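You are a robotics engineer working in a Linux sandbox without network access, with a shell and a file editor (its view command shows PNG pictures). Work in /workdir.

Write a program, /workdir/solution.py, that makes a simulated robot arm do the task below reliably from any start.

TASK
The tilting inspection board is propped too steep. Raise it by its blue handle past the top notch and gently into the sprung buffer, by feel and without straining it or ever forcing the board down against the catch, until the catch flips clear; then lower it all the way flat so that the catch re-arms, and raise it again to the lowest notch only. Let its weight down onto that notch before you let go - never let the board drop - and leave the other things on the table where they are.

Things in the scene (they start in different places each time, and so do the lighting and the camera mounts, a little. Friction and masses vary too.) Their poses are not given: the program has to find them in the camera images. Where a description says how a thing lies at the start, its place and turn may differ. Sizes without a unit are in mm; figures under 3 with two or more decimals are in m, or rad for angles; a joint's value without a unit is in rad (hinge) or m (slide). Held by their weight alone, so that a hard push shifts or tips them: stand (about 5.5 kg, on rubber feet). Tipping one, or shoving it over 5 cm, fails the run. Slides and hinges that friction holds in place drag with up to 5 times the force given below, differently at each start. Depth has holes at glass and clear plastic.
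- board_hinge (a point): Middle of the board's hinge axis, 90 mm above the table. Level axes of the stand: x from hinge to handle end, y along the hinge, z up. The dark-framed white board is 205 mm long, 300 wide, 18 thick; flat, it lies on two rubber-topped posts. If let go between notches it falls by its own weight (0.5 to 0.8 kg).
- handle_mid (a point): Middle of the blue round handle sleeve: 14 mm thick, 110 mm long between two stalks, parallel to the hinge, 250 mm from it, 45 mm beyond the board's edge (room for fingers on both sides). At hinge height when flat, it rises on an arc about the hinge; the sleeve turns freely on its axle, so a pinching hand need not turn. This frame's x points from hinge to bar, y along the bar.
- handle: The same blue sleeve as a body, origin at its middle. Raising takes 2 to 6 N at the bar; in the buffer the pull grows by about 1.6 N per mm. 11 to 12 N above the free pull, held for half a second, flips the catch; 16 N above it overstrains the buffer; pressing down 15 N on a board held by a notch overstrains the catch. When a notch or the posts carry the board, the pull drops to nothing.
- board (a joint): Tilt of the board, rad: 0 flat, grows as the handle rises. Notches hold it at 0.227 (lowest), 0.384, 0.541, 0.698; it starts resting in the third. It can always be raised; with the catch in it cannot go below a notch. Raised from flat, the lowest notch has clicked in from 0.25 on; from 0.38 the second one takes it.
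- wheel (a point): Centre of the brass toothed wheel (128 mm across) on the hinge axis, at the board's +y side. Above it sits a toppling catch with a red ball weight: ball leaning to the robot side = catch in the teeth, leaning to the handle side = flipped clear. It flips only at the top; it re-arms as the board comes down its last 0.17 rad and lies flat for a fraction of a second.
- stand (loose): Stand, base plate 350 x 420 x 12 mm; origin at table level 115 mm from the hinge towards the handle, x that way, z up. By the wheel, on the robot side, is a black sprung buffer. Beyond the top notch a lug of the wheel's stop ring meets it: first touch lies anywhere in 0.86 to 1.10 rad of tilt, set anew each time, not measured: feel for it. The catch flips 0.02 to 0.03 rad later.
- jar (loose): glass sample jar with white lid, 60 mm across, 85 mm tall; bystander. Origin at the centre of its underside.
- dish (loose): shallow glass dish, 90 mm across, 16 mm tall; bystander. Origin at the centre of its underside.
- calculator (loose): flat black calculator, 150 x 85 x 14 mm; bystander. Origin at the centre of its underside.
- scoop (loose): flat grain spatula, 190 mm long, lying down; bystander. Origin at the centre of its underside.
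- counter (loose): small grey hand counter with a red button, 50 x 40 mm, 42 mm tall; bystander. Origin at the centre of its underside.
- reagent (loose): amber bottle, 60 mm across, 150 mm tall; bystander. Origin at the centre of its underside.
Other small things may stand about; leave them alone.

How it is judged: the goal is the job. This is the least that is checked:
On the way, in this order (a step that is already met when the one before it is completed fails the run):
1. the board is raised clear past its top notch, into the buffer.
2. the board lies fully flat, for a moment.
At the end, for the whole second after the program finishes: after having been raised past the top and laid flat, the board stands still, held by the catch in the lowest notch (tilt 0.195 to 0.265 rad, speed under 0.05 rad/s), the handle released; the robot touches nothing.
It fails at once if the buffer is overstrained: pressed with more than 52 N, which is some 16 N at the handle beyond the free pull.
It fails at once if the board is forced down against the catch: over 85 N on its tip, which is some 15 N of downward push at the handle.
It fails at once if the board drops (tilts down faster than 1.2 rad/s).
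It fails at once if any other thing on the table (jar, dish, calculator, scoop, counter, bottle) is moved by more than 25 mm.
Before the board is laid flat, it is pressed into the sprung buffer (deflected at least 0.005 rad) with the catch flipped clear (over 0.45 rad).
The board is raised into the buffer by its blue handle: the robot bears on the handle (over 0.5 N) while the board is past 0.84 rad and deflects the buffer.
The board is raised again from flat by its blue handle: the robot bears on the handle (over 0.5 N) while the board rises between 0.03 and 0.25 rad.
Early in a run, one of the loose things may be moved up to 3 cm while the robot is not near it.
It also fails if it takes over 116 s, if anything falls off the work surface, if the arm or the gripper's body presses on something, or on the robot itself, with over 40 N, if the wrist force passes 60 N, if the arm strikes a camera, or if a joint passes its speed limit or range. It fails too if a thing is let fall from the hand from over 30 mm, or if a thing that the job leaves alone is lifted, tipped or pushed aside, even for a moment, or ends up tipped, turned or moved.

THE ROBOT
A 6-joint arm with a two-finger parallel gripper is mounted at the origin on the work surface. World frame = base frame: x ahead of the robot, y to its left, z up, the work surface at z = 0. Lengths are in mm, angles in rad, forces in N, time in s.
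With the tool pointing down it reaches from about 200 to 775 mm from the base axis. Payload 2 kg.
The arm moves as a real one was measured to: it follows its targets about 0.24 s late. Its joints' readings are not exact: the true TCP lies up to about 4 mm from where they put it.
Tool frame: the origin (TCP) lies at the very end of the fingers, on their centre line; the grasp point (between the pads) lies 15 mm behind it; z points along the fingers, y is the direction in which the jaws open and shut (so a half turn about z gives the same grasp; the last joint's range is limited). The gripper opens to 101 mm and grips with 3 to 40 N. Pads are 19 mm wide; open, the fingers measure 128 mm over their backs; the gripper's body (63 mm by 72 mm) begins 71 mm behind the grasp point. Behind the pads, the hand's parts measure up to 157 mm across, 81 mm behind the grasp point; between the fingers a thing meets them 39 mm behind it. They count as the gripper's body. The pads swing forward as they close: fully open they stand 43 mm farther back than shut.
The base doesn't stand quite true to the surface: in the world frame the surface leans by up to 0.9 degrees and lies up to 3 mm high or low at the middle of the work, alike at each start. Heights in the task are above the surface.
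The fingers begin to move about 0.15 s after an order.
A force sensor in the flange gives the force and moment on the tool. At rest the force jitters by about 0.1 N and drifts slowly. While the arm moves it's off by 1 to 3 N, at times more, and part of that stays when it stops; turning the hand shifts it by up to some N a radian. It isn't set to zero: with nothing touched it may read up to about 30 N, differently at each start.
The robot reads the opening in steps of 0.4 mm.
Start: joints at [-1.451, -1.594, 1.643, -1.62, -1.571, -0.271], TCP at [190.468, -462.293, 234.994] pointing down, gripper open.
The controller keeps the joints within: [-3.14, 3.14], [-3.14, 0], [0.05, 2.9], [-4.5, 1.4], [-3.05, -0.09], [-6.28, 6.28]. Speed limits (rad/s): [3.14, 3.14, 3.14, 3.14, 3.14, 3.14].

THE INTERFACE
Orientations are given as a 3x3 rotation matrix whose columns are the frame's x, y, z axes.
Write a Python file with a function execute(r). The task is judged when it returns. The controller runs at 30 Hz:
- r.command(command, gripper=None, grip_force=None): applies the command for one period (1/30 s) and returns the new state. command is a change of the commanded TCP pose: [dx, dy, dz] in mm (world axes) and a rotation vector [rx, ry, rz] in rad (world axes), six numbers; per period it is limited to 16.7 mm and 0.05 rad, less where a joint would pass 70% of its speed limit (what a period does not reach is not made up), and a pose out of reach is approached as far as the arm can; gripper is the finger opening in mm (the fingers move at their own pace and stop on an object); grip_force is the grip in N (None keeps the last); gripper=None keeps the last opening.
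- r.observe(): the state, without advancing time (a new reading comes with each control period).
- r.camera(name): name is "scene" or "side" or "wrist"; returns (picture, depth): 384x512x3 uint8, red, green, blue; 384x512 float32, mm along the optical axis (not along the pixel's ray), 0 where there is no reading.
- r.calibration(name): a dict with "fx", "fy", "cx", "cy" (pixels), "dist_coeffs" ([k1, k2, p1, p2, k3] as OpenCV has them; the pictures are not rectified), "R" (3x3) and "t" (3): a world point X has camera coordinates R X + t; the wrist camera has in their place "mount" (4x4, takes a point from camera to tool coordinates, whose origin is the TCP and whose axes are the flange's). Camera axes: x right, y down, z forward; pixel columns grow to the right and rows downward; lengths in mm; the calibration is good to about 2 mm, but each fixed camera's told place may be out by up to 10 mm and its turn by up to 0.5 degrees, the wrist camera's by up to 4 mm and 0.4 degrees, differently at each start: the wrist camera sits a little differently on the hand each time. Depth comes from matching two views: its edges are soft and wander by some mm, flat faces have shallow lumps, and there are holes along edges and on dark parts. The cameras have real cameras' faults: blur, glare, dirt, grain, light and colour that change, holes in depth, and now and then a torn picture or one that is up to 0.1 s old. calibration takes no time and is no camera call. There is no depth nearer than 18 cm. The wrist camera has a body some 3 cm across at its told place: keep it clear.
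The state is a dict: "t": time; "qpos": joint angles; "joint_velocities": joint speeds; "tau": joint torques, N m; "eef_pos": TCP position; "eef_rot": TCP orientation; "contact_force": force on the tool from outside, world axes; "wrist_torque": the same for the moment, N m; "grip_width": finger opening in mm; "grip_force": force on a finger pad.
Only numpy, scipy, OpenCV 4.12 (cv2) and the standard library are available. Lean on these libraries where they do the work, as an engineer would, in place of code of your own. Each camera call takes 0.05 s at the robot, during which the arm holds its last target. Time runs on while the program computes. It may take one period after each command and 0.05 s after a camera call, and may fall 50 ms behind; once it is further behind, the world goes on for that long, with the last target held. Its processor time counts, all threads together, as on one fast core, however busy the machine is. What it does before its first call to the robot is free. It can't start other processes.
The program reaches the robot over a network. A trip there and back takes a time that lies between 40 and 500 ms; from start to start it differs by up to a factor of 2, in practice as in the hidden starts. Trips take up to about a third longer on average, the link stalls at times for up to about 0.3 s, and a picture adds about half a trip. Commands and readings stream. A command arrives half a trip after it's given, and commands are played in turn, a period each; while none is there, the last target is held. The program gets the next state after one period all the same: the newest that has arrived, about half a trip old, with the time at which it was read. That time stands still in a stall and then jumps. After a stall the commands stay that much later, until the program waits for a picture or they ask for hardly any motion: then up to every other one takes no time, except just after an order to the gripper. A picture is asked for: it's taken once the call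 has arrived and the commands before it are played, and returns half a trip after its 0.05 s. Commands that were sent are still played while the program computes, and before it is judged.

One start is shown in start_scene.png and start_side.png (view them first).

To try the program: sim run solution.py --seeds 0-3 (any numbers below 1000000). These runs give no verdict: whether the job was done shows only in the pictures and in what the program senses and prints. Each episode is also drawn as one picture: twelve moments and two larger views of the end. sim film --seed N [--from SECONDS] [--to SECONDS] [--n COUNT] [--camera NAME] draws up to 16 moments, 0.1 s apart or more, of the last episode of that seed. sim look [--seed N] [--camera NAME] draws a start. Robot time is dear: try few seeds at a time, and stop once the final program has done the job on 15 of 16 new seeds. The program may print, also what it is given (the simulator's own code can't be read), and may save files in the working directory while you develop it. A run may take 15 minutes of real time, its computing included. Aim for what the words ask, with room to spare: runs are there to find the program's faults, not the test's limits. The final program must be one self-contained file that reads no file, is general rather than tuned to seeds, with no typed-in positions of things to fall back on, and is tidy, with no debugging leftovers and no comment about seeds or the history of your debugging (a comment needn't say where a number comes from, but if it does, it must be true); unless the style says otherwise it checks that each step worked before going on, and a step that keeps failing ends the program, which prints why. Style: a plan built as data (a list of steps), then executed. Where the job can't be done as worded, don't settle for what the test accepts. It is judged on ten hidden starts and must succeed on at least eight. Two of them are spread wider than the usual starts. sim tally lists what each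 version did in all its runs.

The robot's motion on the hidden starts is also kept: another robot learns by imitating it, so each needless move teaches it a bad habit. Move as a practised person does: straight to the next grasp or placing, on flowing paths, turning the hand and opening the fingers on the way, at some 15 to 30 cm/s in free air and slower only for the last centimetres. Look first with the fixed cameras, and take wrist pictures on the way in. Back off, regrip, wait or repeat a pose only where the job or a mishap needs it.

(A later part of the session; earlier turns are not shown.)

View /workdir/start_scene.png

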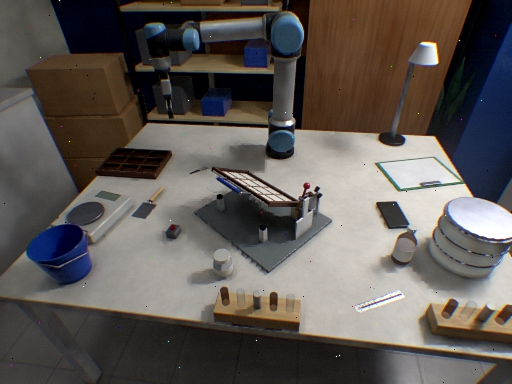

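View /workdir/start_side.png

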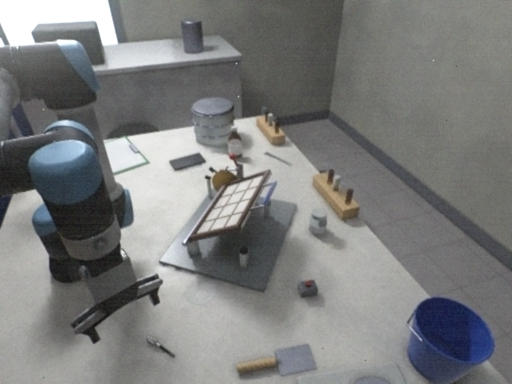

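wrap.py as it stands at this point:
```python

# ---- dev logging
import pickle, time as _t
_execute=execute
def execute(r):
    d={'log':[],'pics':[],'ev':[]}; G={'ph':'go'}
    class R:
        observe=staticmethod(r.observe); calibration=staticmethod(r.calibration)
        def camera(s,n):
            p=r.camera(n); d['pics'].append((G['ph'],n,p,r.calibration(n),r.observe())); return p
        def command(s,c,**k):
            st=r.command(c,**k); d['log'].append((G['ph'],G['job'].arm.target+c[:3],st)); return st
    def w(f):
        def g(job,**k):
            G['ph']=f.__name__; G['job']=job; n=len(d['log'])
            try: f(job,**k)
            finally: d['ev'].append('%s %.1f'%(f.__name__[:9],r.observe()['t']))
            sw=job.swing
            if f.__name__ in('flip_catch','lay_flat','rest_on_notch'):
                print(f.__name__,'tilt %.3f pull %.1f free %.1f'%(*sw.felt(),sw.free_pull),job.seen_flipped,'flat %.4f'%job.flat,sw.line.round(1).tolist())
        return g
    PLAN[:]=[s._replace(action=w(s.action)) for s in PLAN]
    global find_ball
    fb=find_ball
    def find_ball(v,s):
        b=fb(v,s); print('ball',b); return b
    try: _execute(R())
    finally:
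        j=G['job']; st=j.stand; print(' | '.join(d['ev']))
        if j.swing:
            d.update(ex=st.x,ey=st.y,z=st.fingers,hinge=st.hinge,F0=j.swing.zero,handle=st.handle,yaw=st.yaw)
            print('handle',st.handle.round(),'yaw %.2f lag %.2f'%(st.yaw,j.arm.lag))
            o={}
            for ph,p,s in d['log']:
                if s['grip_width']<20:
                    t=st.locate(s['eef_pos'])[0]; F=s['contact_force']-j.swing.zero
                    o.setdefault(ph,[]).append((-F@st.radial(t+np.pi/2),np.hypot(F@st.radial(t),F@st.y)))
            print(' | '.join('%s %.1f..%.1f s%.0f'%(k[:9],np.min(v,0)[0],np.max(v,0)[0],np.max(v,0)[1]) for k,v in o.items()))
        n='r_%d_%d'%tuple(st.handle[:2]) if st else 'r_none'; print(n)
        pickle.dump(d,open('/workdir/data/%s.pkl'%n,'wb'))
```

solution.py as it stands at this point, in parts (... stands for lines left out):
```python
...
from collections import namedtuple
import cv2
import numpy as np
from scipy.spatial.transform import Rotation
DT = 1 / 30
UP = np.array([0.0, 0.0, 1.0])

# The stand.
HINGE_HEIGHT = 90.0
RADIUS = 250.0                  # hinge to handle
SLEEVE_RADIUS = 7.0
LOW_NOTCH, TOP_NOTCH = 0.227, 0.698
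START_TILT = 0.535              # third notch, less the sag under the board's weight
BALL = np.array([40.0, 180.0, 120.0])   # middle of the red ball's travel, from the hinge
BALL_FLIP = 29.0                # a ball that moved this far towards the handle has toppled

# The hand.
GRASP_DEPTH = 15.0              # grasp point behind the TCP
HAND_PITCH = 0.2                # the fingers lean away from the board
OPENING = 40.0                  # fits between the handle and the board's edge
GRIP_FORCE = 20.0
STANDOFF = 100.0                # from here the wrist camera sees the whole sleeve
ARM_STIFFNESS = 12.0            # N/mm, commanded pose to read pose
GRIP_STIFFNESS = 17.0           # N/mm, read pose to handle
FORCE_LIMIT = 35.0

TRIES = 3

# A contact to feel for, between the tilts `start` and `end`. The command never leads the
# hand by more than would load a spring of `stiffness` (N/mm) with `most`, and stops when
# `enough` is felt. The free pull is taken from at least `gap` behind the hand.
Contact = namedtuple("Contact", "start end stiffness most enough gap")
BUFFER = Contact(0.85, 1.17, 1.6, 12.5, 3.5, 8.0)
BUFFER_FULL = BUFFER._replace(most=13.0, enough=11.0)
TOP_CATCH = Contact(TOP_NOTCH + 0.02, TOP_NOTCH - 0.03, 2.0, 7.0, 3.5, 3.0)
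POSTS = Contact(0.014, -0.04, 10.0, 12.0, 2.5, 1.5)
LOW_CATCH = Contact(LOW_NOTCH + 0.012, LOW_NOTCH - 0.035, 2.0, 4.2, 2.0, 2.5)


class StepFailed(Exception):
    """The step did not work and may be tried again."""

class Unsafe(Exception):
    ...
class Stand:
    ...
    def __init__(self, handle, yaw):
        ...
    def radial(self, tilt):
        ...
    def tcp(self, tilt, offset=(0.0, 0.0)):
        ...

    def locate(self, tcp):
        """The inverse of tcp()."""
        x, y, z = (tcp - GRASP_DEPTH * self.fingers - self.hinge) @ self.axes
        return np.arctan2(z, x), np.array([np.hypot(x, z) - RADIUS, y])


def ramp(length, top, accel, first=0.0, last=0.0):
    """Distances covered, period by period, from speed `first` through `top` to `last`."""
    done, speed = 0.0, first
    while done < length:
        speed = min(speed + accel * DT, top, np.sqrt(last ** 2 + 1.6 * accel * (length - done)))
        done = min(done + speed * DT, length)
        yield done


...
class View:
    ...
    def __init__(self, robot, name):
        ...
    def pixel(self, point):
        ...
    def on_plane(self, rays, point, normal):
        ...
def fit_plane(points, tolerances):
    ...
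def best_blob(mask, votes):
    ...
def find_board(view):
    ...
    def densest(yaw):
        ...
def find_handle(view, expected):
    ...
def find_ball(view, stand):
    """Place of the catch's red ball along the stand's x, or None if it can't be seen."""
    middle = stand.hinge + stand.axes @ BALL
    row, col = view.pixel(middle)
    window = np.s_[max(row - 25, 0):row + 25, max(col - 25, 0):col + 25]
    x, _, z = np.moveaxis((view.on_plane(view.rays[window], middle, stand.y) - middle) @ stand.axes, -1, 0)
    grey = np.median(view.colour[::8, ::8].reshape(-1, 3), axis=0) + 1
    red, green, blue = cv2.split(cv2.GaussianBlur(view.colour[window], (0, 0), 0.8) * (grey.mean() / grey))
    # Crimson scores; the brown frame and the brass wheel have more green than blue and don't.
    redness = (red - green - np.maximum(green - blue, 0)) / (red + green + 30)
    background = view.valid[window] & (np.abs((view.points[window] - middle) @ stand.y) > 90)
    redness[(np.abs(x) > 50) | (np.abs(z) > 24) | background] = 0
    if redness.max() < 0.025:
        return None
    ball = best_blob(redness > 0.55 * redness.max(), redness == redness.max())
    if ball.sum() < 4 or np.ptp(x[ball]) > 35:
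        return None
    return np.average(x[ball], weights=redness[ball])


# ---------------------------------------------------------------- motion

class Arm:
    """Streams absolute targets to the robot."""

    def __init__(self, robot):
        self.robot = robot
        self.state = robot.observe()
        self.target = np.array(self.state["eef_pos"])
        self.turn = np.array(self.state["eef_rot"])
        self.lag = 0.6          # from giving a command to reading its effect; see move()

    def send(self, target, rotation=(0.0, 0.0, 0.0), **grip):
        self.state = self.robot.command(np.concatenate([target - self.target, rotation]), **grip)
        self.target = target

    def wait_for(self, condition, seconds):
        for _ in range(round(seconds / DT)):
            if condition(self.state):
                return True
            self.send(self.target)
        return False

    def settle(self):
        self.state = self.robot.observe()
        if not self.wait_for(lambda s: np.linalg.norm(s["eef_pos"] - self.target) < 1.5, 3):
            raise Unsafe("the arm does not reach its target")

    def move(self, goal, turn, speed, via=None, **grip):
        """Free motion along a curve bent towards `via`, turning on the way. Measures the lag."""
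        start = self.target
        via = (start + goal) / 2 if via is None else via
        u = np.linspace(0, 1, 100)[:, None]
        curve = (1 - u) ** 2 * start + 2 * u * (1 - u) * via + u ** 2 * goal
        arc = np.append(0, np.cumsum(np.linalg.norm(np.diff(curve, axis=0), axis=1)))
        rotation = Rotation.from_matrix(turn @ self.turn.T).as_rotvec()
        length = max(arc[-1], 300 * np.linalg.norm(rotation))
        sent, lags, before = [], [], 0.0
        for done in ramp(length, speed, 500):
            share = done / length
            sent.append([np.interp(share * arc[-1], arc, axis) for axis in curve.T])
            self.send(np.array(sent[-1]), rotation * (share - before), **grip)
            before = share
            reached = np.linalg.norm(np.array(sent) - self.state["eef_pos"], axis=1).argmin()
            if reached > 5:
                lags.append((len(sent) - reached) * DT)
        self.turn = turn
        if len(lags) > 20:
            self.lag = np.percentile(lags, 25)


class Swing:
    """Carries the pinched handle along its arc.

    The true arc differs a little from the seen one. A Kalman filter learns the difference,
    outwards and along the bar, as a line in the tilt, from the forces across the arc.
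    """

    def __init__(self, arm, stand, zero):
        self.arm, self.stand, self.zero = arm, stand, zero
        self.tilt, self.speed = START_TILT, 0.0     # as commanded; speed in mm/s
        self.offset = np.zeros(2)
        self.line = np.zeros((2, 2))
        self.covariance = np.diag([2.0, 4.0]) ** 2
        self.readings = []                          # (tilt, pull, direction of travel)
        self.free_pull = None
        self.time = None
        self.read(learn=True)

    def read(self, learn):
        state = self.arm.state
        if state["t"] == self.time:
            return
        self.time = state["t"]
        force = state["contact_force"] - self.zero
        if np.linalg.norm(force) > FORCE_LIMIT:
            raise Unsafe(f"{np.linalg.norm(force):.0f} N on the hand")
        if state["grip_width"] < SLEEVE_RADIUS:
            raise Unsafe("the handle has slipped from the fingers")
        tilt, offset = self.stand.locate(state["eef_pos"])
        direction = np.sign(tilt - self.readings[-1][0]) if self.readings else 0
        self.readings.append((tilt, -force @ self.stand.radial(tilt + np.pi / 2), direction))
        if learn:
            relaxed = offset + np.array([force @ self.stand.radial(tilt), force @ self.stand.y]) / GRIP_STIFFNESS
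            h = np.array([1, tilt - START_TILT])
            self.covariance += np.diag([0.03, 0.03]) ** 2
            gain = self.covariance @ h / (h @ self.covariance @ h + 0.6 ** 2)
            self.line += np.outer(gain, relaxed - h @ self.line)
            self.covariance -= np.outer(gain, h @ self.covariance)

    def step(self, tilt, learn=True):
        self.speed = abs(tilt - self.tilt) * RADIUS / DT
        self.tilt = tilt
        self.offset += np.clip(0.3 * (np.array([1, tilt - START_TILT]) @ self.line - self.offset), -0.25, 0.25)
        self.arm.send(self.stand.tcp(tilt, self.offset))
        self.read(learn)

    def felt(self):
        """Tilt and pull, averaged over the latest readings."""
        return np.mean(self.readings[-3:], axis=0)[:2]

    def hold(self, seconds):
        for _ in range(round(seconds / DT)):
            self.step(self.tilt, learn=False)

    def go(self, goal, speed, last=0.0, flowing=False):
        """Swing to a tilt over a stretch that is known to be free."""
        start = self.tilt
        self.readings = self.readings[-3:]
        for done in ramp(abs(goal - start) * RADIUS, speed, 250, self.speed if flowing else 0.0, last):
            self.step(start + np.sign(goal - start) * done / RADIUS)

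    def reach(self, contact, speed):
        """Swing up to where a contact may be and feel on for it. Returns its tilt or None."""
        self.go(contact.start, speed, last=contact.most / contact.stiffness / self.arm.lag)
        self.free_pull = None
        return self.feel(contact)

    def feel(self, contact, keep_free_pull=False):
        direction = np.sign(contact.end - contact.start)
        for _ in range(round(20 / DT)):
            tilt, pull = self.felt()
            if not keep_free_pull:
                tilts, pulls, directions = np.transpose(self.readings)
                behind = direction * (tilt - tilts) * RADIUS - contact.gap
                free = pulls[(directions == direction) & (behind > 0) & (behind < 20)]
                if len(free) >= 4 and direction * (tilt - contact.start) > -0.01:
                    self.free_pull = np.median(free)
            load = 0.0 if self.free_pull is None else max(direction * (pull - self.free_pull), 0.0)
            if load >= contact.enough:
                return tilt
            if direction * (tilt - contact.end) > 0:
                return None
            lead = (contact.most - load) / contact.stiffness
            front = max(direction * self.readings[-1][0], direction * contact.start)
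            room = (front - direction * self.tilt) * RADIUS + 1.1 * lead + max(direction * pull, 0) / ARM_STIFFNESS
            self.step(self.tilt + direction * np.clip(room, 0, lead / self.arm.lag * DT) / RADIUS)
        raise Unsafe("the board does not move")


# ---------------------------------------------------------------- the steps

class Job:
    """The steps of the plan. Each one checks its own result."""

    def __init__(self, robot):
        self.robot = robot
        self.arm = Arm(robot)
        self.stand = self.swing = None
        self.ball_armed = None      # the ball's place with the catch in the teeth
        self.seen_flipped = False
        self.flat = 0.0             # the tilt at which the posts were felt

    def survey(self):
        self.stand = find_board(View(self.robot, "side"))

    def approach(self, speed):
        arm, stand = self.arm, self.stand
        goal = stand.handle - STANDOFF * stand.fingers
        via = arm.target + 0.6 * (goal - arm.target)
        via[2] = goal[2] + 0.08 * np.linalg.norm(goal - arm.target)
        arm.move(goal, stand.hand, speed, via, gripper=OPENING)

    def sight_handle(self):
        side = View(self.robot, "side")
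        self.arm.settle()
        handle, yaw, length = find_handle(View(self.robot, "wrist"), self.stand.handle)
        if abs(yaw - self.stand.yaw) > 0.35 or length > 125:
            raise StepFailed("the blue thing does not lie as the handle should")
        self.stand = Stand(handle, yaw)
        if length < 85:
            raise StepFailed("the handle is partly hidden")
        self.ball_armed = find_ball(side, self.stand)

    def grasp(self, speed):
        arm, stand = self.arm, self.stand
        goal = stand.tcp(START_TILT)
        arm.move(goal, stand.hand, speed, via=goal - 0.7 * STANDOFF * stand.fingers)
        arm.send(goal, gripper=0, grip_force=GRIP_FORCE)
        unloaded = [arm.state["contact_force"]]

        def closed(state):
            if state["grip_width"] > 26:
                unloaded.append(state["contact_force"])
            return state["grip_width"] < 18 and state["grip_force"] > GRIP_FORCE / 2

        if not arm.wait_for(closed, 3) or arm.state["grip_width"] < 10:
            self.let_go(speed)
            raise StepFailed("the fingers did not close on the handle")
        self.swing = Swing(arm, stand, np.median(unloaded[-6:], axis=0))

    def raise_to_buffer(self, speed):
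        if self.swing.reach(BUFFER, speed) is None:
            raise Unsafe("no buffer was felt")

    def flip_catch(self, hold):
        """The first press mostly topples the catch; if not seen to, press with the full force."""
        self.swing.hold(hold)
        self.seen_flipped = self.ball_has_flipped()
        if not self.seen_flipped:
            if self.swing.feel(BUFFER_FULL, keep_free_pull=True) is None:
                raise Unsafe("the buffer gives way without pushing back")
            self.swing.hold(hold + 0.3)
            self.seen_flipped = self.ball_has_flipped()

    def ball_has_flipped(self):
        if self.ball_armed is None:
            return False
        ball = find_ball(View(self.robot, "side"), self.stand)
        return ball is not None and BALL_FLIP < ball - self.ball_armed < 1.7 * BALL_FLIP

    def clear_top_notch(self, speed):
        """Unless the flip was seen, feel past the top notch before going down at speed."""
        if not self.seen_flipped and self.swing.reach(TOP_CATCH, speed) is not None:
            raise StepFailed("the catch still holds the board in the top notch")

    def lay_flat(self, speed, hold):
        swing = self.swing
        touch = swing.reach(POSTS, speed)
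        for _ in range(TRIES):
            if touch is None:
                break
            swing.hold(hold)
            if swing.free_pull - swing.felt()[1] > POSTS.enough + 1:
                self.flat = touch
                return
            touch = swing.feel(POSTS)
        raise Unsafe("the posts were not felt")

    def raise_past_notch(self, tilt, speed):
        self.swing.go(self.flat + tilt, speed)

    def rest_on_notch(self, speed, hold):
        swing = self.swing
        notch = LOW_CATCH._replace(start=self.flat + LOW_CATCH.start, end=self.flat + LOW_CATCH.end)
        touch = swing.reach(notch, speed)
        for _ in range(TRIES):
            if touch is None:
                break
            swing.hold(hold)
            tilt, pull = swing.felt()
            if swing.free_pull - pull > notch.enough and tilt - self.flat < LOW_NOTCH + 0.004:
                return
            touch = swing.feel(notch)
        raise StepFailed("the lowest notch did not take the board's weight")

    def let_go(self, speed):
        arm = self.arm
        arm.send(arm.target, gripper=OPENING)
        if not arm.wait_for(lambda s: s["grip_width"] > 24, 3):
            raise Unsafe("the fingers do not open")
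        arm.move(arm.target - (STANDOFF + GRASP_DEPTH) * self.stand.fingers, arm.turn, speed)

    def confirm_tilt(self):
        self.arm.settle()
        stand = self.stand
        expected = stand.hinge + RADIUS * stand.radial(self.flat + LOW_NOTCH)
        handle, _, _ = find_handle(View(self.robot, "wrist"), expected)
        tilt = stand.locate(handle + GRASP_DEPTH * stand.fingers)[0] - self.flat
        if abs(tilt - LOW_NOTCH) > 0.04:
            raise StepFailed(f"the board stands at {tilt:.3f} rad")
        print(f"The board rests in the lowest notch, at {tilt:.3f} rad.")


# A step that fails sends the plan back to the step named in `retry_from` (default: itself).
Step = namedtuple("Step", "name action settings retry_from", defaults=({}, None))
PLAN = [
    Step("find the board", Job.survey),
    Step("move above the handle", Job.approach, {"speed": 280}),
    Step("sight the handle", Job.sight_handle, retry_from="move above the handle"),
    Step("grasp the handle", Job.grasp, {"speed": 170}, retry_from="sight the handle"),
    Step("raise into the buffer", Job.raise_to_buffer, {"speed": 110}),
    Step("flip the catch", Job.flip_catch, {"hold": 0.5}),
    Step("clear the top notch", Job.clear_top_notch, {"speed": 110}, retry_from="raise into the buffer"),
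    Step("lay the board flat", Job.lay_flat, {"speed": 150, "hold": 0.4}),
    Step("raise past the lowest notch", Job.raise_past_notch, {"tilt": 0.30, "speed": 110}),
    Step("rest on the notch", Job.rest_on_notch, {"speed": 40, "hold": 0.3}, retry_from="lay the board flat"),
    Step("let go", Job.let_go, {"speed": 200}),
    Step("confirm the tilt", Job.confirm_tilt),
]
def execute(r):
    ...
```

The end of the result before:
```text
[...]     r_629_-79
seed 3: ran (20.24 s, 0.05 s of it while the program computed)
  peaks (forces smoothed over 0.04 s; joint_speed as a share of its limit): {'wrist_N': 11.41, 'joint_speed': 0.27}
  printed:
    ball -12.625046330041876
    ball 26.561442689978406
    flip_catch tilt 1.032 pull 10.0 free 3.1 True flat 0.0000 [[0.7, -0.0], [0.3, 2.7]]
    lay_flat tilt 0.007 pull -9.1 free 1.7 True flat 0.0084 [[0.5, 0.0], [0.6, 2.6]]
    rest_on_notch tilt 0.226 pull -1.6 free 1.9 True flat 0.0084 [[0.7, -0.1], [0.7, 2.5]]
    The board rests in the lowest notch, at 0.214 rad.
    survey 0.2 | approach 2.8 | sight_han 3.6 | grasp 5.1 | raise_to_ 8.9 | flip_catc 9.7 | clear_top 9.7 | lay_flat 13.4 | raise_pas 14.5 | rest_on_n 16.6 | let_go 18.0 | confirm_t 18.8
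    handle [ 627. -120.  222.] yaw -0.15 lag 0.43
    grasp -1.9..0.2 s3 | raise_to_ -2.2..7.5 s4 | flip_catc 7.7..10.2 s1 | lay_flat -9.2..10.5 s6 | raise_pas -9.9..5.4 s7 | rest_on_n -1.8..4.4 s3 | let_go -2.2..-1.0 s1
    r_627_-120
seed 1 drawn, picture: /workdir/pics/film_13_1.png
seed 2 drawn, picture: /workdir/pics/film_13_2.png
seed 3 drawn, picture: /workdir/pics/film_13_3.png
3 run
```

```bash
cd /workdir; python3 plot.py data/r_646_201.pkl
```

View /workdir/m.png

View /workdir/pics/film_13_2.png

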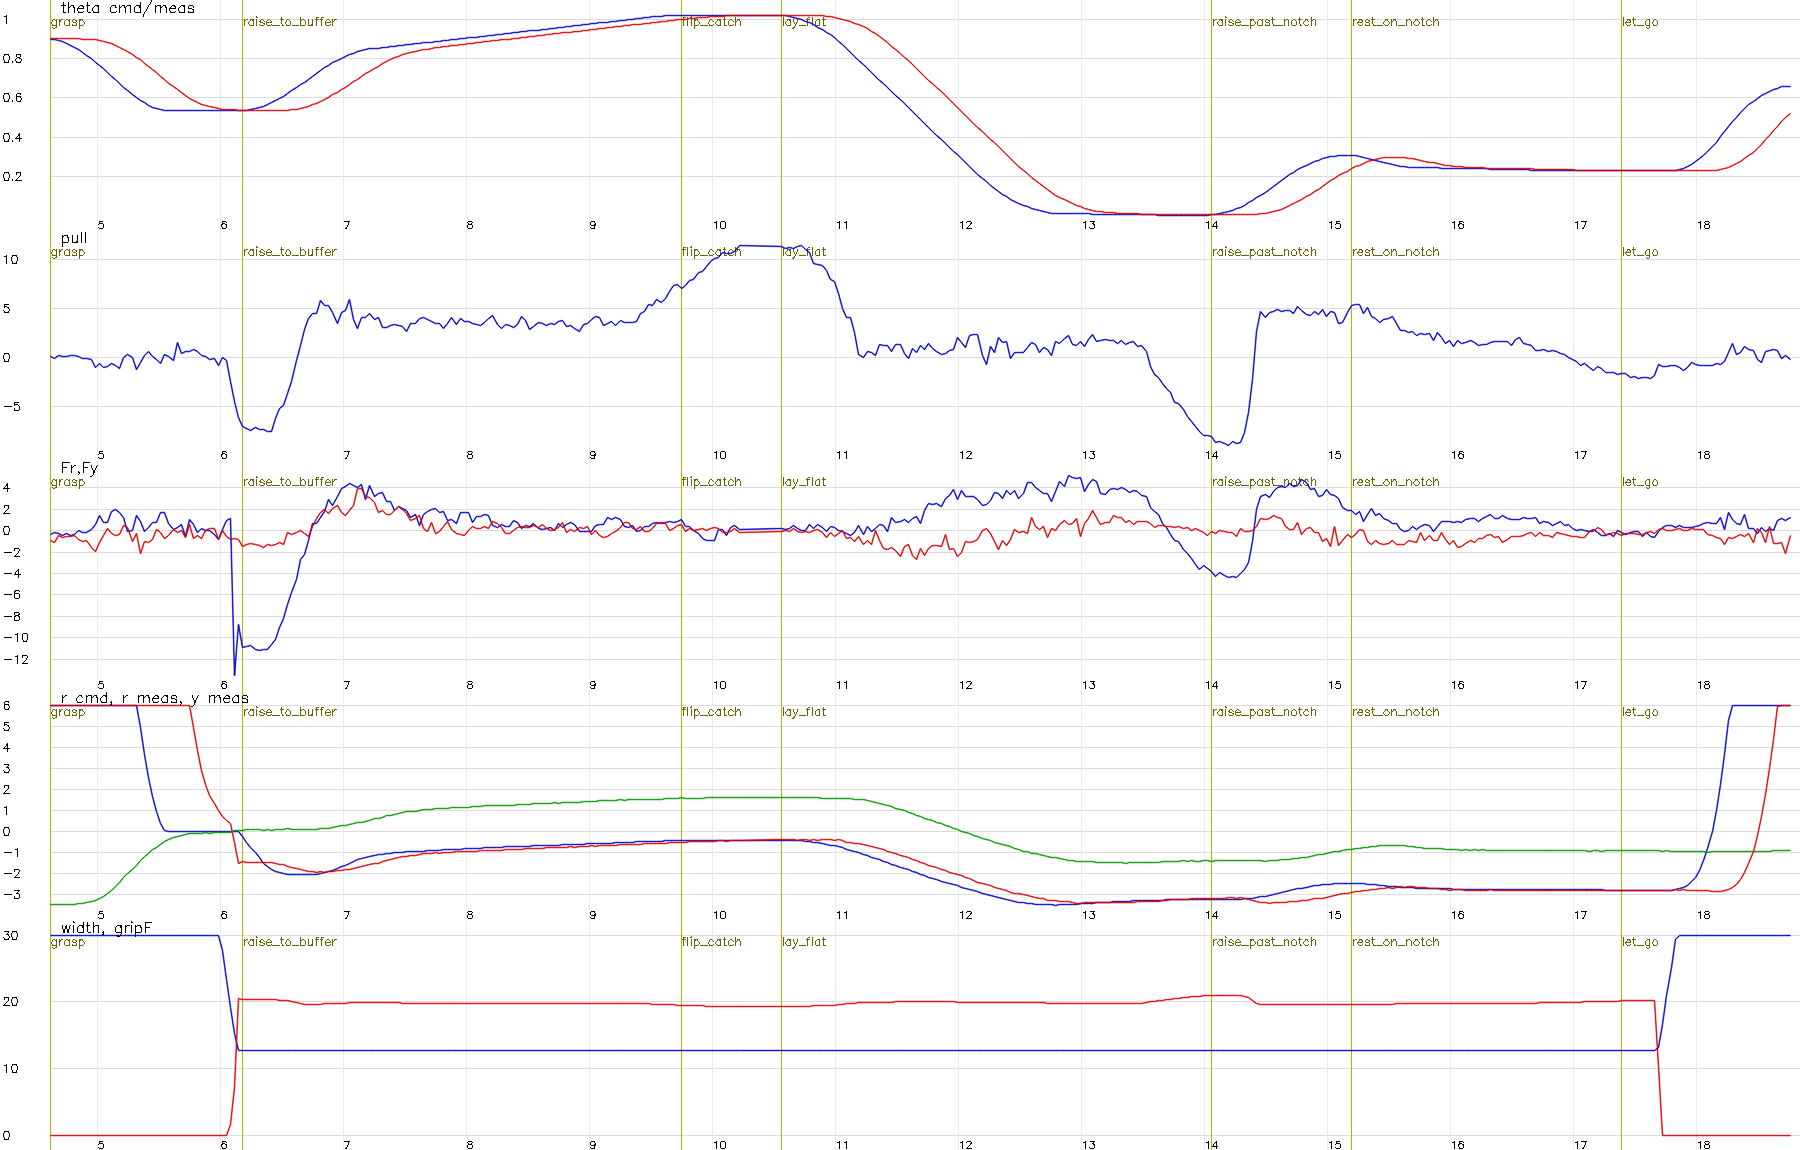

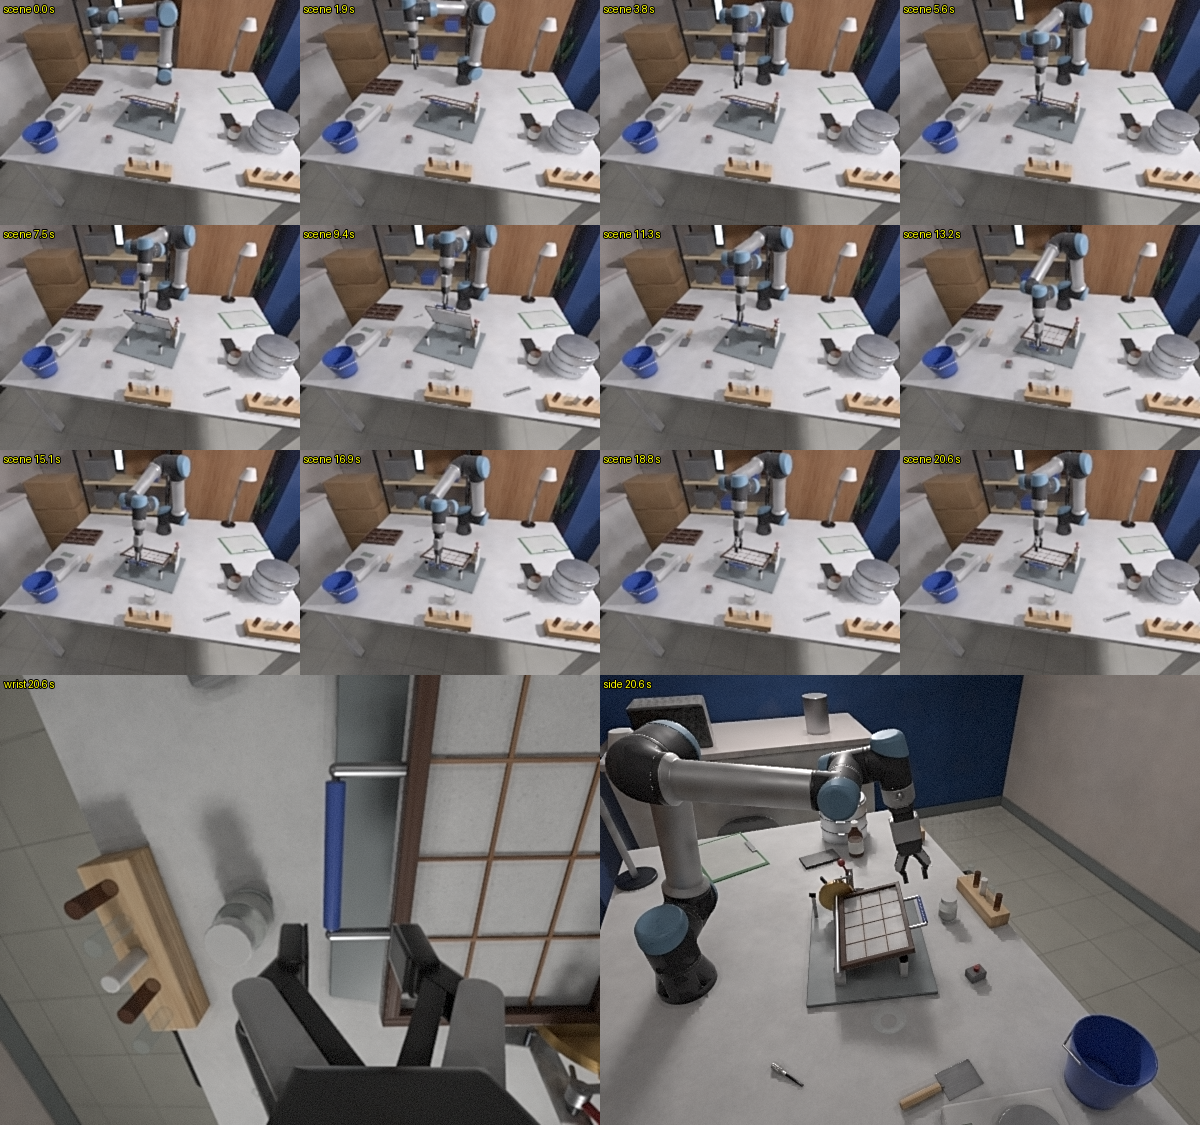

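```bash
cd /workdir; python3 - <<'E'
s=open('solution.py').read()
def rep(a,b):
    global s
    assert s.count(a)==1,(s.count(a),a); s=s.replace(a,b)
def between(a,b,new):
    global s
    i=s.index(a); j=s.index(b,i); s=s[:i]+new+s[j:]
rep('''GRIP_FORCE = 20.0
''','''LIGHT_GRIP = 7.0                # closing off centre must not push the board onto the catch
FIRM_GRIP = 20.0
''')
rep('FORCE_LIMIT = 35.0','FORCE_LIMIT = 40.0')
rep('BALL_FLIP = 29.0 ','BALL_FLIP = 28.0 ')
rep('POSTS = Contact(0.014,','POSTS = Contact(0.016,')
rep('''def ramp(length, top, accel, first=0.0, last=0.0):
    """Distances covered, period by period, from speed `first` through `top` to `last`."""
    done, speed = 0.0, first
''','''def ramp(length, top, accel, last=0.0):
    """Distances covered, period by period, from rest through the speed `top` to `last`."""
    done = speed = 0.0
''')
between('''
    def send(self, target''','    def wait_for','''        self.grip_order = {}

    def grip(self, opening, force=None):
        """An order to the fingers; it goes out with the next command."""
        self.grip_order = {"gripper": opening, "grip_force": force}

    def send(self, target, rotation=(0.0, 0.0, 0.0)):
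        self.state = self.robot.command(np.concatenate([target - self.target, rotation]), **self.grip_order)
        self.target, self.grip_order = target, {}

''')
rep('def settle(self):','def settle(self, within=1.5):')
rep('self.target) < 1.5, 3)','self.target) < within, 3)')
rep('via=None, **grip):','via=None):')
rep('(share - before), **grip)','(share - before))')
rep('''        self.tilt, self.speed = START_TILT, 0.0     # as commanded; speed in mm/s
''','''        self.tilt = START_TILT                      # as commanded
        self.firm = False
''')
rep('''        self.speed = abs(tilt - self.tilt) * RADIUS / DT
        self.tilt = tilt
''','''        self.tilt = tilt
        if not self.firm and tilt > START_TILT + 0.03:
            self.firm = True
            self.arm.grip(0, FIRM_GRIP)
''')
rep(', last=0.0, flowing=False):',', last=0.0):')
rep('250, self.speed if flowing else 0.0, last)','250, last)')
rep('''    def feel(self, contact, keep_free_pull=False):
''','''    def feel(self, contact, keep_free_pull=False):
        """Creep on until the contact is felt. Returns its tilt, or None if there is none."""
''')
rep('''        raise Unsafe("the board does not move")
''','''        raise Unsafe("the board does not move")

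    def set_down(self, contact, highest, speed, hold):
        """Lower the board until a support has its weight. Returns the tilt of touch, or None.

        A touch above the tilt `highest`, or one that fades, may be the sensor's drift and
        is tested with a little more force.
        """
        touch = self.reach(contact, speed)
        for _ in range(TRIES):
            if touch is None:
                return None
            self.hold(hold)
            tilt, pull = self.felt()
            if self.free_pull - pull > (contact.enough if tilt < highest else 5.0):
                return touch
            contact = contact._replace(most=contact.most + 1.5, enough=contact.enough + 1.5)
            touch = self.feel(contact, keep_free_pull=True)
        raise Unsafe("the board finds no firm support")
''')
rep('''        arm.move(goal, stand.hand, speed, via, gripper=OPENING)''','''        arm.grip(OPENING)
        arm.move(goal, stand.hand, speed, via)''')
between('        arm.send(goal, gripper=0','        unloaded = [','''        arm.settle(within=10)       # the rest is covered before the fingers get there
        arm.grip(0, LIGHT_GRIP)
''')
rep('''            return state["grip_width"] < 18 and state["grip_force"] > GRIP_FORCE / 2
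''','''            return state["grip_width"] < 26 and state["grip_force"] > LIGHT_GRIP / 3
''')
between('    def flip_catch','    def let_go','''    def flip_catch(self, hold):
        """The first press mostly topples the catch; where it has not, press with the full force."""
        self.swing.hold(hold)
        if self.catch_held or self.look_at_catch() == "in":
            if self.swing.feel(BUFFER_FULL, keep_free_pull=True) is None:
                raise Unsafe("the buffer gives way without pushing back")
            self.swing.hold(hold + 0.3)
            self.look_at_catch()

    def look_at_catch(self):
        self.catch = "unseen"
        if self.ball_armed is not None:
            ball = find_ball(View(self.robot, "side"), self.stand)
            if ball is not None and ball - self.ball_armed < 1.8 * BALL_FLIP:
                self.catch = "clear" if ball - self.ball_armed > BALL_FLIP else "in"
        return self.catch

    def clear_top_notch(self, speed):
        """Unless the catch was seen clear, feel past the top notch before going down at speed."""
        if self.catch != "clear" and self.swing.reach(TOP_CATCH, speed) is not None:
            self.catch_held = True
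            raise StepFailed("the catch still holds the board in the top notch")

    def lay_flat(self, speed, hold):
        touch = self.swing.set_down(POSTS, POSTS.start / 2, speed, hold)
        if touch is None:
            raise Unsafe("the posts were not felt")
        self.flat = touch

    def raise_past_notch(self, tilt, speed):
        swing = self.swing
        swing.go(self.flat + tilt, speed)
        for _ in range(round(3 / DT)):
            if swing.readings[-1][0] - self.flat > CLICK_TILT:
                return
            swing.hold(DT)
        raise Unsafe("the board does not rise")

    def rest_on_notch(self, speed, hold):
        notch = LOW_CATCH._replace(start=self.flat + LOW_CATCH.start, end=self.flat + LOW_CATCH.end)
        if self.swing.set_down(notch, self.flat + LOW_NOTCH + 0.002, speed, hold) is None:
            raise StepFailed("the catch has not re-armed")

''')
rep('''        arm.send(arm.target, gripper=OPENING)
''','''        arm.grip(OPENING)
''')
rep('''        self.seen_flipped = False
''','''        self.catch = "unseen"       # as last seen: "in", "clear" or "unseen"
        self.catch_held = False     # it was felt to hold after a press
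''')
rep('''START_TILT = 0.535''','''CLICK_TILT = 0.25               # from here on the lowest notch has clicked in
START_TILT = 0.535''')
rep('"tilt": 0.30','"tilt": 0.31')
open('solution.py','w').write(s)
E
sed -i 's/job.seen_flipped/job.catch/' wrap.py; cat solution.py wrap.py > dev.py; sim run dev.py --seeds 1,4,5 || sim run dev.py --seeds 4-6
```

```text
seed 1: ran (21.88 s, 0.13 s of it while the program computed)
  peaks (forces smoothed over 0.04 s; joint_speed as a share of its limit): {'wrist_N': 12.35, 'joint_speed': 0.26}
  printed:
    ball -13.017074887854639
    ball 22.104103167430953
    flip_catch tilt 1.017 pull 11.5 free 3.3 clear flat 0.0000 [[-2.3, 0.1], [2.2, 3.4]]
    lay_flat tilt 0.004 pull -8.1 free 2.1 clear flat 0.0055 [[-2.1, 0.2], [1.7, 3.0]]
    rest_on_notch tilt 0.225 pull -1.9 free 2.1 clear flat 0.0055 [[-2.3, 0.0], [1.7, 2.9]]
    The board rests in the lowest notch, at 0.217 rad.
    survey 0.3 | approach 3.7 | sight_han 4.5 | grasp 6.3 | raise_to_ 9.9 | flip_catc 10.7 | clear_top 10.7 | lay_flat 14.8 | raise_pas 16.1 | rest_on_n 18.2 | let_go 19.6 | confirm_t 20.4
    handle [646. 202. 219.] yaw 0.03 lag 0.43
    grasp -3.9..-2.2 s14 | raise_to_ -5.3..7.8 s12 | flip_catc 7.7..11.8 s2 | lay_flat -8.4..12.1 s6 | raise_pas -8.7..6.2 s6 | rest_on_n -2.0..5.1 s2 | let_go -2.5..-0.4 s1
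    r_646_201
seed 4: ran (22.14 s, 0.28 s of it while the program computed)
  peaks (forces smoothed over 0.04 s; joint_speed as a share of its limit): {'wrist_N': 12.21, 'joint_speed': 0.2}
  printed:
    ball -17.524106246429753
    ball 16.34826727257544
    flip_catch tilt 0.942 pull 11.9 free 5.2 clear flat 0.0000 [[0.5, -0.1], [-0.5, 4.2]]
    lay_flat tilt 0.001 pull -8.9 free 0.8 clear flat 0.0021 [[0.4, 0.2], [-0.2, 3.6]]
    rest_on_notch tilt 0.219 pull -2.5 free 1.0 clear flat 0.0021 [[0.5, -0.1], [-0.2, 3.4]]
    The board rests in the lowest notch, at 0.217 rad.
    survey 0.4 | approach 3.1 | sight_han 4.0 | grasp 6.1 | raise_to_ 8.9 | flip_catc 9.8 | clear_top 9.8 | lay_flat 14.4 | raise_pas 15.7 | rest_on_n 18.2 | let_go 19.7 | confirm_t 20.7
    handle [669. -69. 217.] yaw 0.24 lag 0.50
    grasp -0.1..1.8 s2 | raise_to_ 0.6..9.0 s5 | flip_catc 9.2..12.3 s3 | lay_flat -9.4..12.4 s5 | raise_pas -10.3..7.1 s6 | rest_on_n -2.7..5.9 s3 | let_go -2.9..0.3 s1
    r_669_-68
seed 5: ran (22.7 s)
  peaks (forces smoothed over 0.04 s; joint_speed as a share of its limit): {'wrist_N': 10.95, 'joint_speed': 0.23}
  printed:
    ball -17.14073439562136
    ball 15.310854283264222
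    flip_catch tilt 0.977 pull 11.0 free 3.8 clear flat 0.0000 [[1.3, -0.0], [-1.3, 2.8]]
    lay_flat tilt 0.003 pull -7.2 free 2.4 clear flat 0.0040 [[1.1, 0.1], [-0.8, 2.6]]
    rest_on_notch tilt 0.219 pull -2.2 free 1.8 clear flat 0.0040 [[1.3, -0.0], [-0.7, 2.5]]
    The board rests in the lowest notch, at 0.216 rad.
    survey 0.3 | approach 3.0 | sight_han 4.1 | grasp 6.1 | raise_to_ 9.4 | flip_catc 10.3 | clear_top 10.3 | lay_flat 14.8 | raise_pas 16.1 | rest_on_n 18.7 | let_go 20.2 | confirm_t 21.3
    handle [ 681. -104.  219.] yaw -0.03 lag 0.50
    grasp 0.2..1.3 s12 | raise_to_ 1.6..7.8 s6 | flip_catc 7.7..11.4 s1 | lay_flat -7.5..12.4 s6 | raise_pas -8.6..6.7 s7 | rest_on_n -2.3..6.2 s3 | let_go -2.7..-0.4 s2
    r_680_-103
seed 1 drawn, picture: /workdir/pics/film_16_1.png
seed 4 drawn, picture: /workdir/pics/film_16_4.png
seed 5 drawn, picture: /workdir/pics/film_16_5.png
3 run
```

```bash
cd /workdir; (cat solution.py; echo 'BUFFER = Contact(0.85, 0.885, 1.6, 12.5, 3.5, 8.0)
def _r(self,speed):
    self.swing.reach(BUFFER._replace(end=0.875), speed)
PLAN[4]=PLAN[4]._replace(action=_r)'; cat wrap.py) > devA.py; sim run devA.py --seeds 4; sed 's/^def _r(self,speed):/def find_ball(v,s): return None\n&/' devA.py > devB.py; sim run devB.py --seeds 4; python3 plot.py $(ls -t data/r_* | head -1)
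```

View /workdir/m.png

```text
seed 4: ran (24.51 s, 0.06 s of it while the program computed)
  peaks (forces smoothed over 0.04 s; joint_speed as a share of its limit): {'wrist_N': 16.89, 'joint_speed': 0.2}
  printed:
    ball -17.621078743523523
    ball 7.3467182512112155
    ball 15.990459010204395
    flip_catch tilt 0.972 pull 16.9 free 4.7 clear flat 0.0000 [[0.4, -0.1], [-0.5, 4.3]]
    lay_flat tilt 0.001 pull -8.9 free 1.1 clear flat 0.0021 [[0.3, 0.2], [-0.2, 3.8]]
    rest_on_notch tilt 0.219 pull -2.7 free 0.9 clear flat 0.0021 [[0.4, -0.0], [-0.1, 3.6]]
    The board rests in the lowest notch, at 0.216 rad.
    survey 0.3 | approach 3.0 | sight_han 4.0 | grasp 6.0 | _r 8.0 | flip_catc 12.1 | clear_top 12.1 | lay_flat 16.8 | raise_pas 18.1 | rest_on_n 20.6 | let_go 22.1 | confirm_t 23.0
    handle [669. -69. 217.] yaw 0.24 lag 0.50
    grasp 0.1..0.3 s7 | _r 0.8..6.5 s5 | flip_catc 4.9..17.2 s3 | lay_flat -9.3..17.1 s6 | raise_pas -10.2..6.5 s7 | rest_on_n -2.9..6.7 s5 | let_go -3.4..-0.4 s2
    r_669_-68
seed 4 drawn, picture: /workdir/pics/film_17_4.png
1 run
seed 4: ran (23.67 s, 0.17 s of it while the program computed)
  peaks (forces smoothed over 0.04 s; joint_speed as a share of its limit): {'wrist_N': 11.89, 'joint_speed': 0.2}
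  printed:
    ball None
    flip_catch tilt 0.903 pull 6.7 free 5.0 unseen flat 0.0000 [[0.5, -0.0], [-0.5, 4.3]]
    lay_flat tilt 0.001 pull -9.4 free 1.1 unseen flat 0.0021 [[0.4, 0.1], [-0.1, 3.6]]
    rest_on_notch tilt 0.219 pull -2.6 free 1.2 unseen flat 0.0021 [[0.5, -0.1], [-0.0, 3.4]]
    The board rests in the lowest notch, at 0.216 rad.
    survey 0.4 | approach 3.1 | sight_han 4.0 | grasp 6.0 | _r 8.1 | flip_catc 8.5 | clear_top 11.8 | lay_flat 15.9 | raise_pas 17.2 | rest_on_n 19.8 | let_go 21.2 | confirm_t 22.2
    handle [669. -69. 217.] yaw 0.24 lag 0.50
    grasp -0.0..2.2 s5 | _r 0.8..6.7 s5 | flip_catc 5.0..6.9 s1 | clear_top -1.2..7.5 s2 | lay_flat -9.5..1.8 s6 | raise_pas -10.6..7.2 s7 | rest_on_n -2.7..6.0 s4 | let_go -3.2..-0.0 s2
    r_669_-68
seed 4 drawn, picture: /workdir/pics/film_18_4.png
1 run
```

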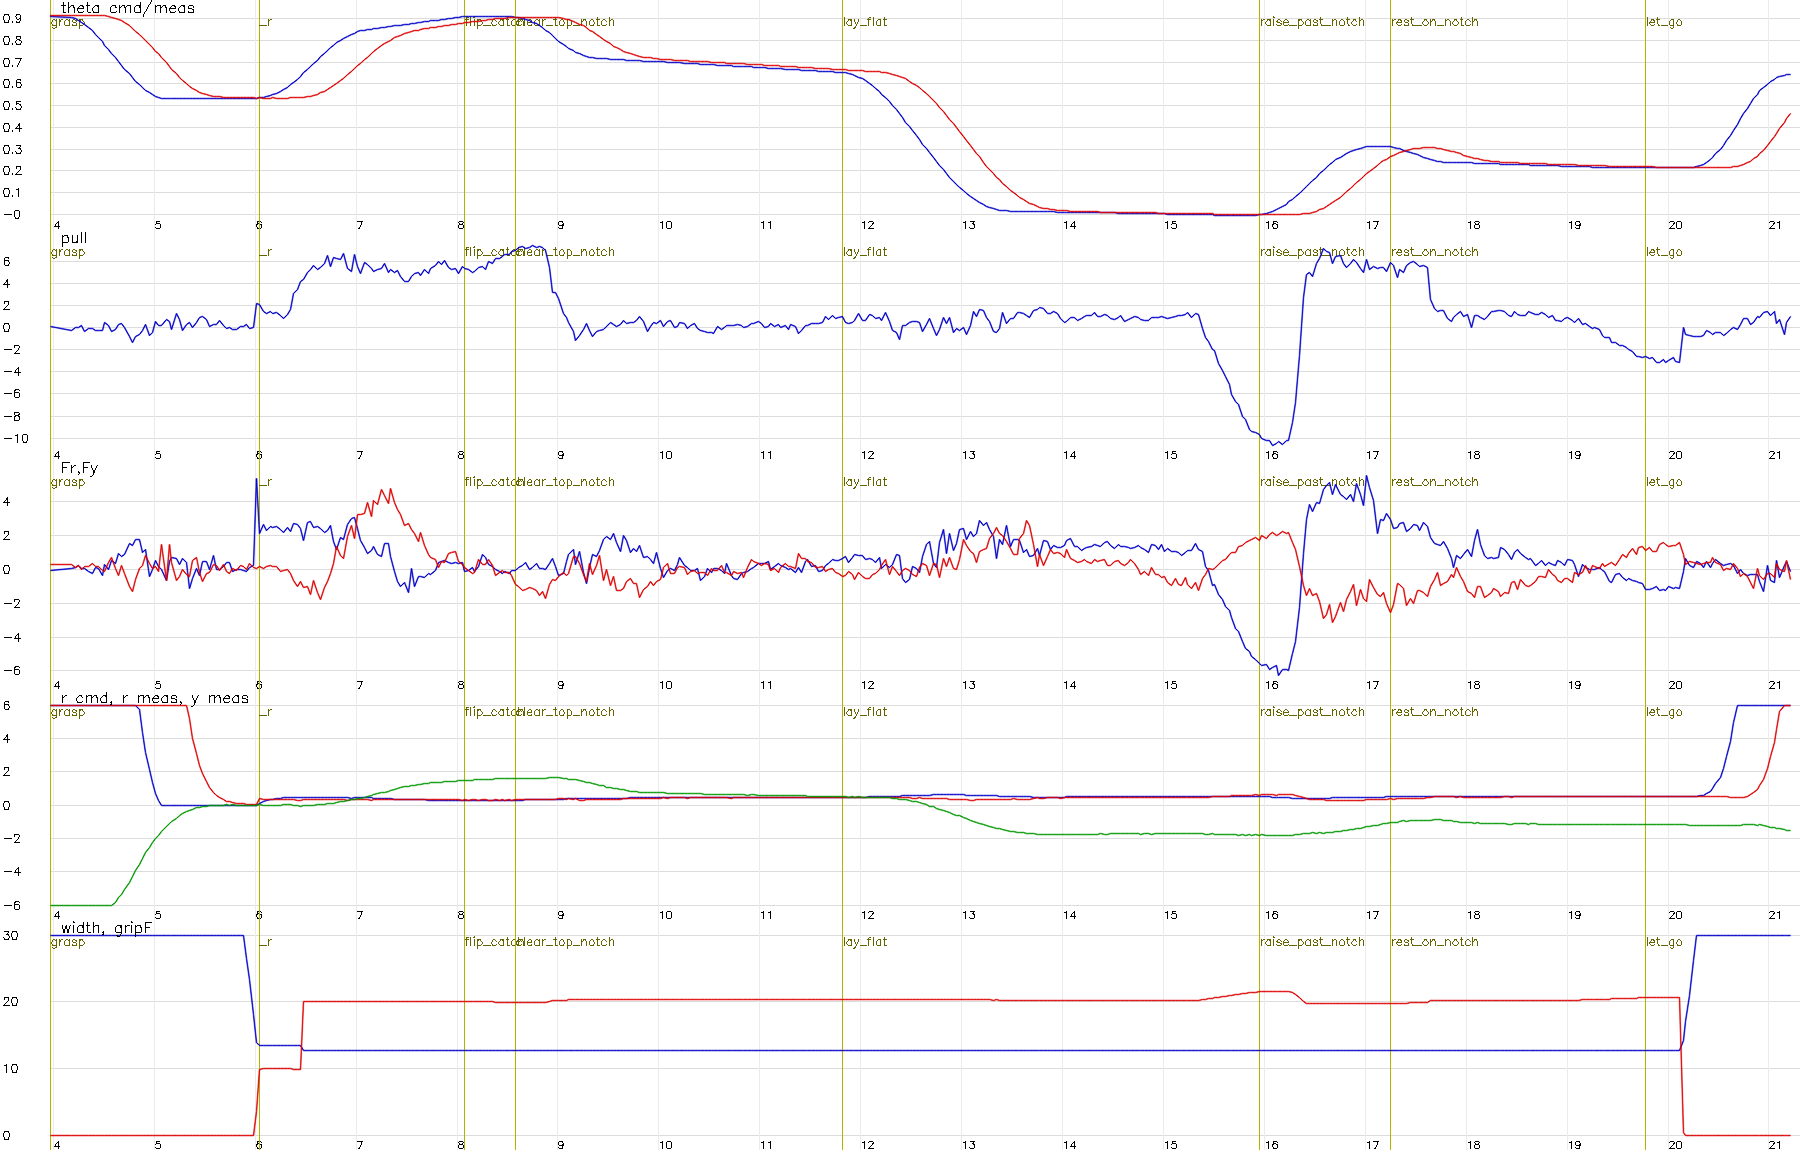

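```bash
cd /workdir; sed -i 's/tilt > START_TILT + 0.03:/tilt > START_TILT + 0.12:      # by now the board has left its notch/' solution.py
(cat solution.py; echo '_n=[0]
def _r(self,speed):
    _n[0]+=1
    if _n[0]==1: self.swing.go(0.85,speed)
    else: Job.raise_to_buffer(self,speed)
PLAN[4]=PLAN[4]._replace(action=_r)
_l=Job.look_at_catch
def _look(self):
    print("verdict",_l(self)); self.catch="unseen"; return "unseen"
Job.look_at_catch=_look'; cat wrap.py | sed 's/sw.free_pull)/sw.free_pull or 0)/') > devB.py; sim run devB.py --seeds 1;  python3 plot.py $(ls -t data/r_* | head -1)
```

View /workdir/m.png

```text
seed 1: ran (29.59 s, 0.06 s of it while the program computed)
  peaks (forces smoothed over 0.04 s; joint_speed as a share of its limit): {'wrist_N': 15.11, 'joint_speed': 0.26}
  printed:
    ball -13.059122754981663
    ball -11.026909872365595
    verdict in
    flip_catch tilt 0.845 pull 3.8 free 0.0 unseen flat 0.0000 [[-2.3, 0.1], [2.0, 2.8]]
    Trying again after 'clear the top notch': the catch still holds the board in the top notch.
    ball 23.55558485230549
    verdict clear
    flip_catch tilt 1.044 pull 15.8 free 3.9 unseen flat 0.0000 [[-2.4, 0.1], [2.4, 3.1]]
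    lay_flat tilt 0.005 pull -7.9 free 2.4 unseen flat 0.0056 [[-2.1, 0.1], [1.6, 2.8]]
    rest_on_notch tilt 0.225 pull -1.2 free 2.4 unseen flat 0.0056 [[-2.3, 0.0], [1.6, 2.8]]
    The board rests in the lowest notch, at 0.216 rad.
    survey 0.2 | approach 3.6 | sight_han 4.5 | grasp 6.3 | _r 7.4 | flip_catc 8.2 | clear_top 9.9 | _r 13.0 | flip_catc 15.8 | clear_top 19.0 | lay_flat 22.5 | raise_pas 23.8 | rest_on_n 25.9 | let_go 27.3 | confirm_t 28.1
    handle [646. 202. 219.] yaw 0.03 lag 0.43
    grasp -4.4..-1.9 s13 | _r -5.2..7.5 s12 | flip_catc 3.2..16.0 s4 | clear_top -2.2..15.9 s2 | lay_flat -8.4..3.4 s5 | raise_pas -8.8..5.6 s5 | rest_on_n -1.5..5.2 s2 | let_go -1.5..0.3 s1
    r_646_201
seed 1 drawn, picture: /workdir/pics/film_19_1.png
1 run
```

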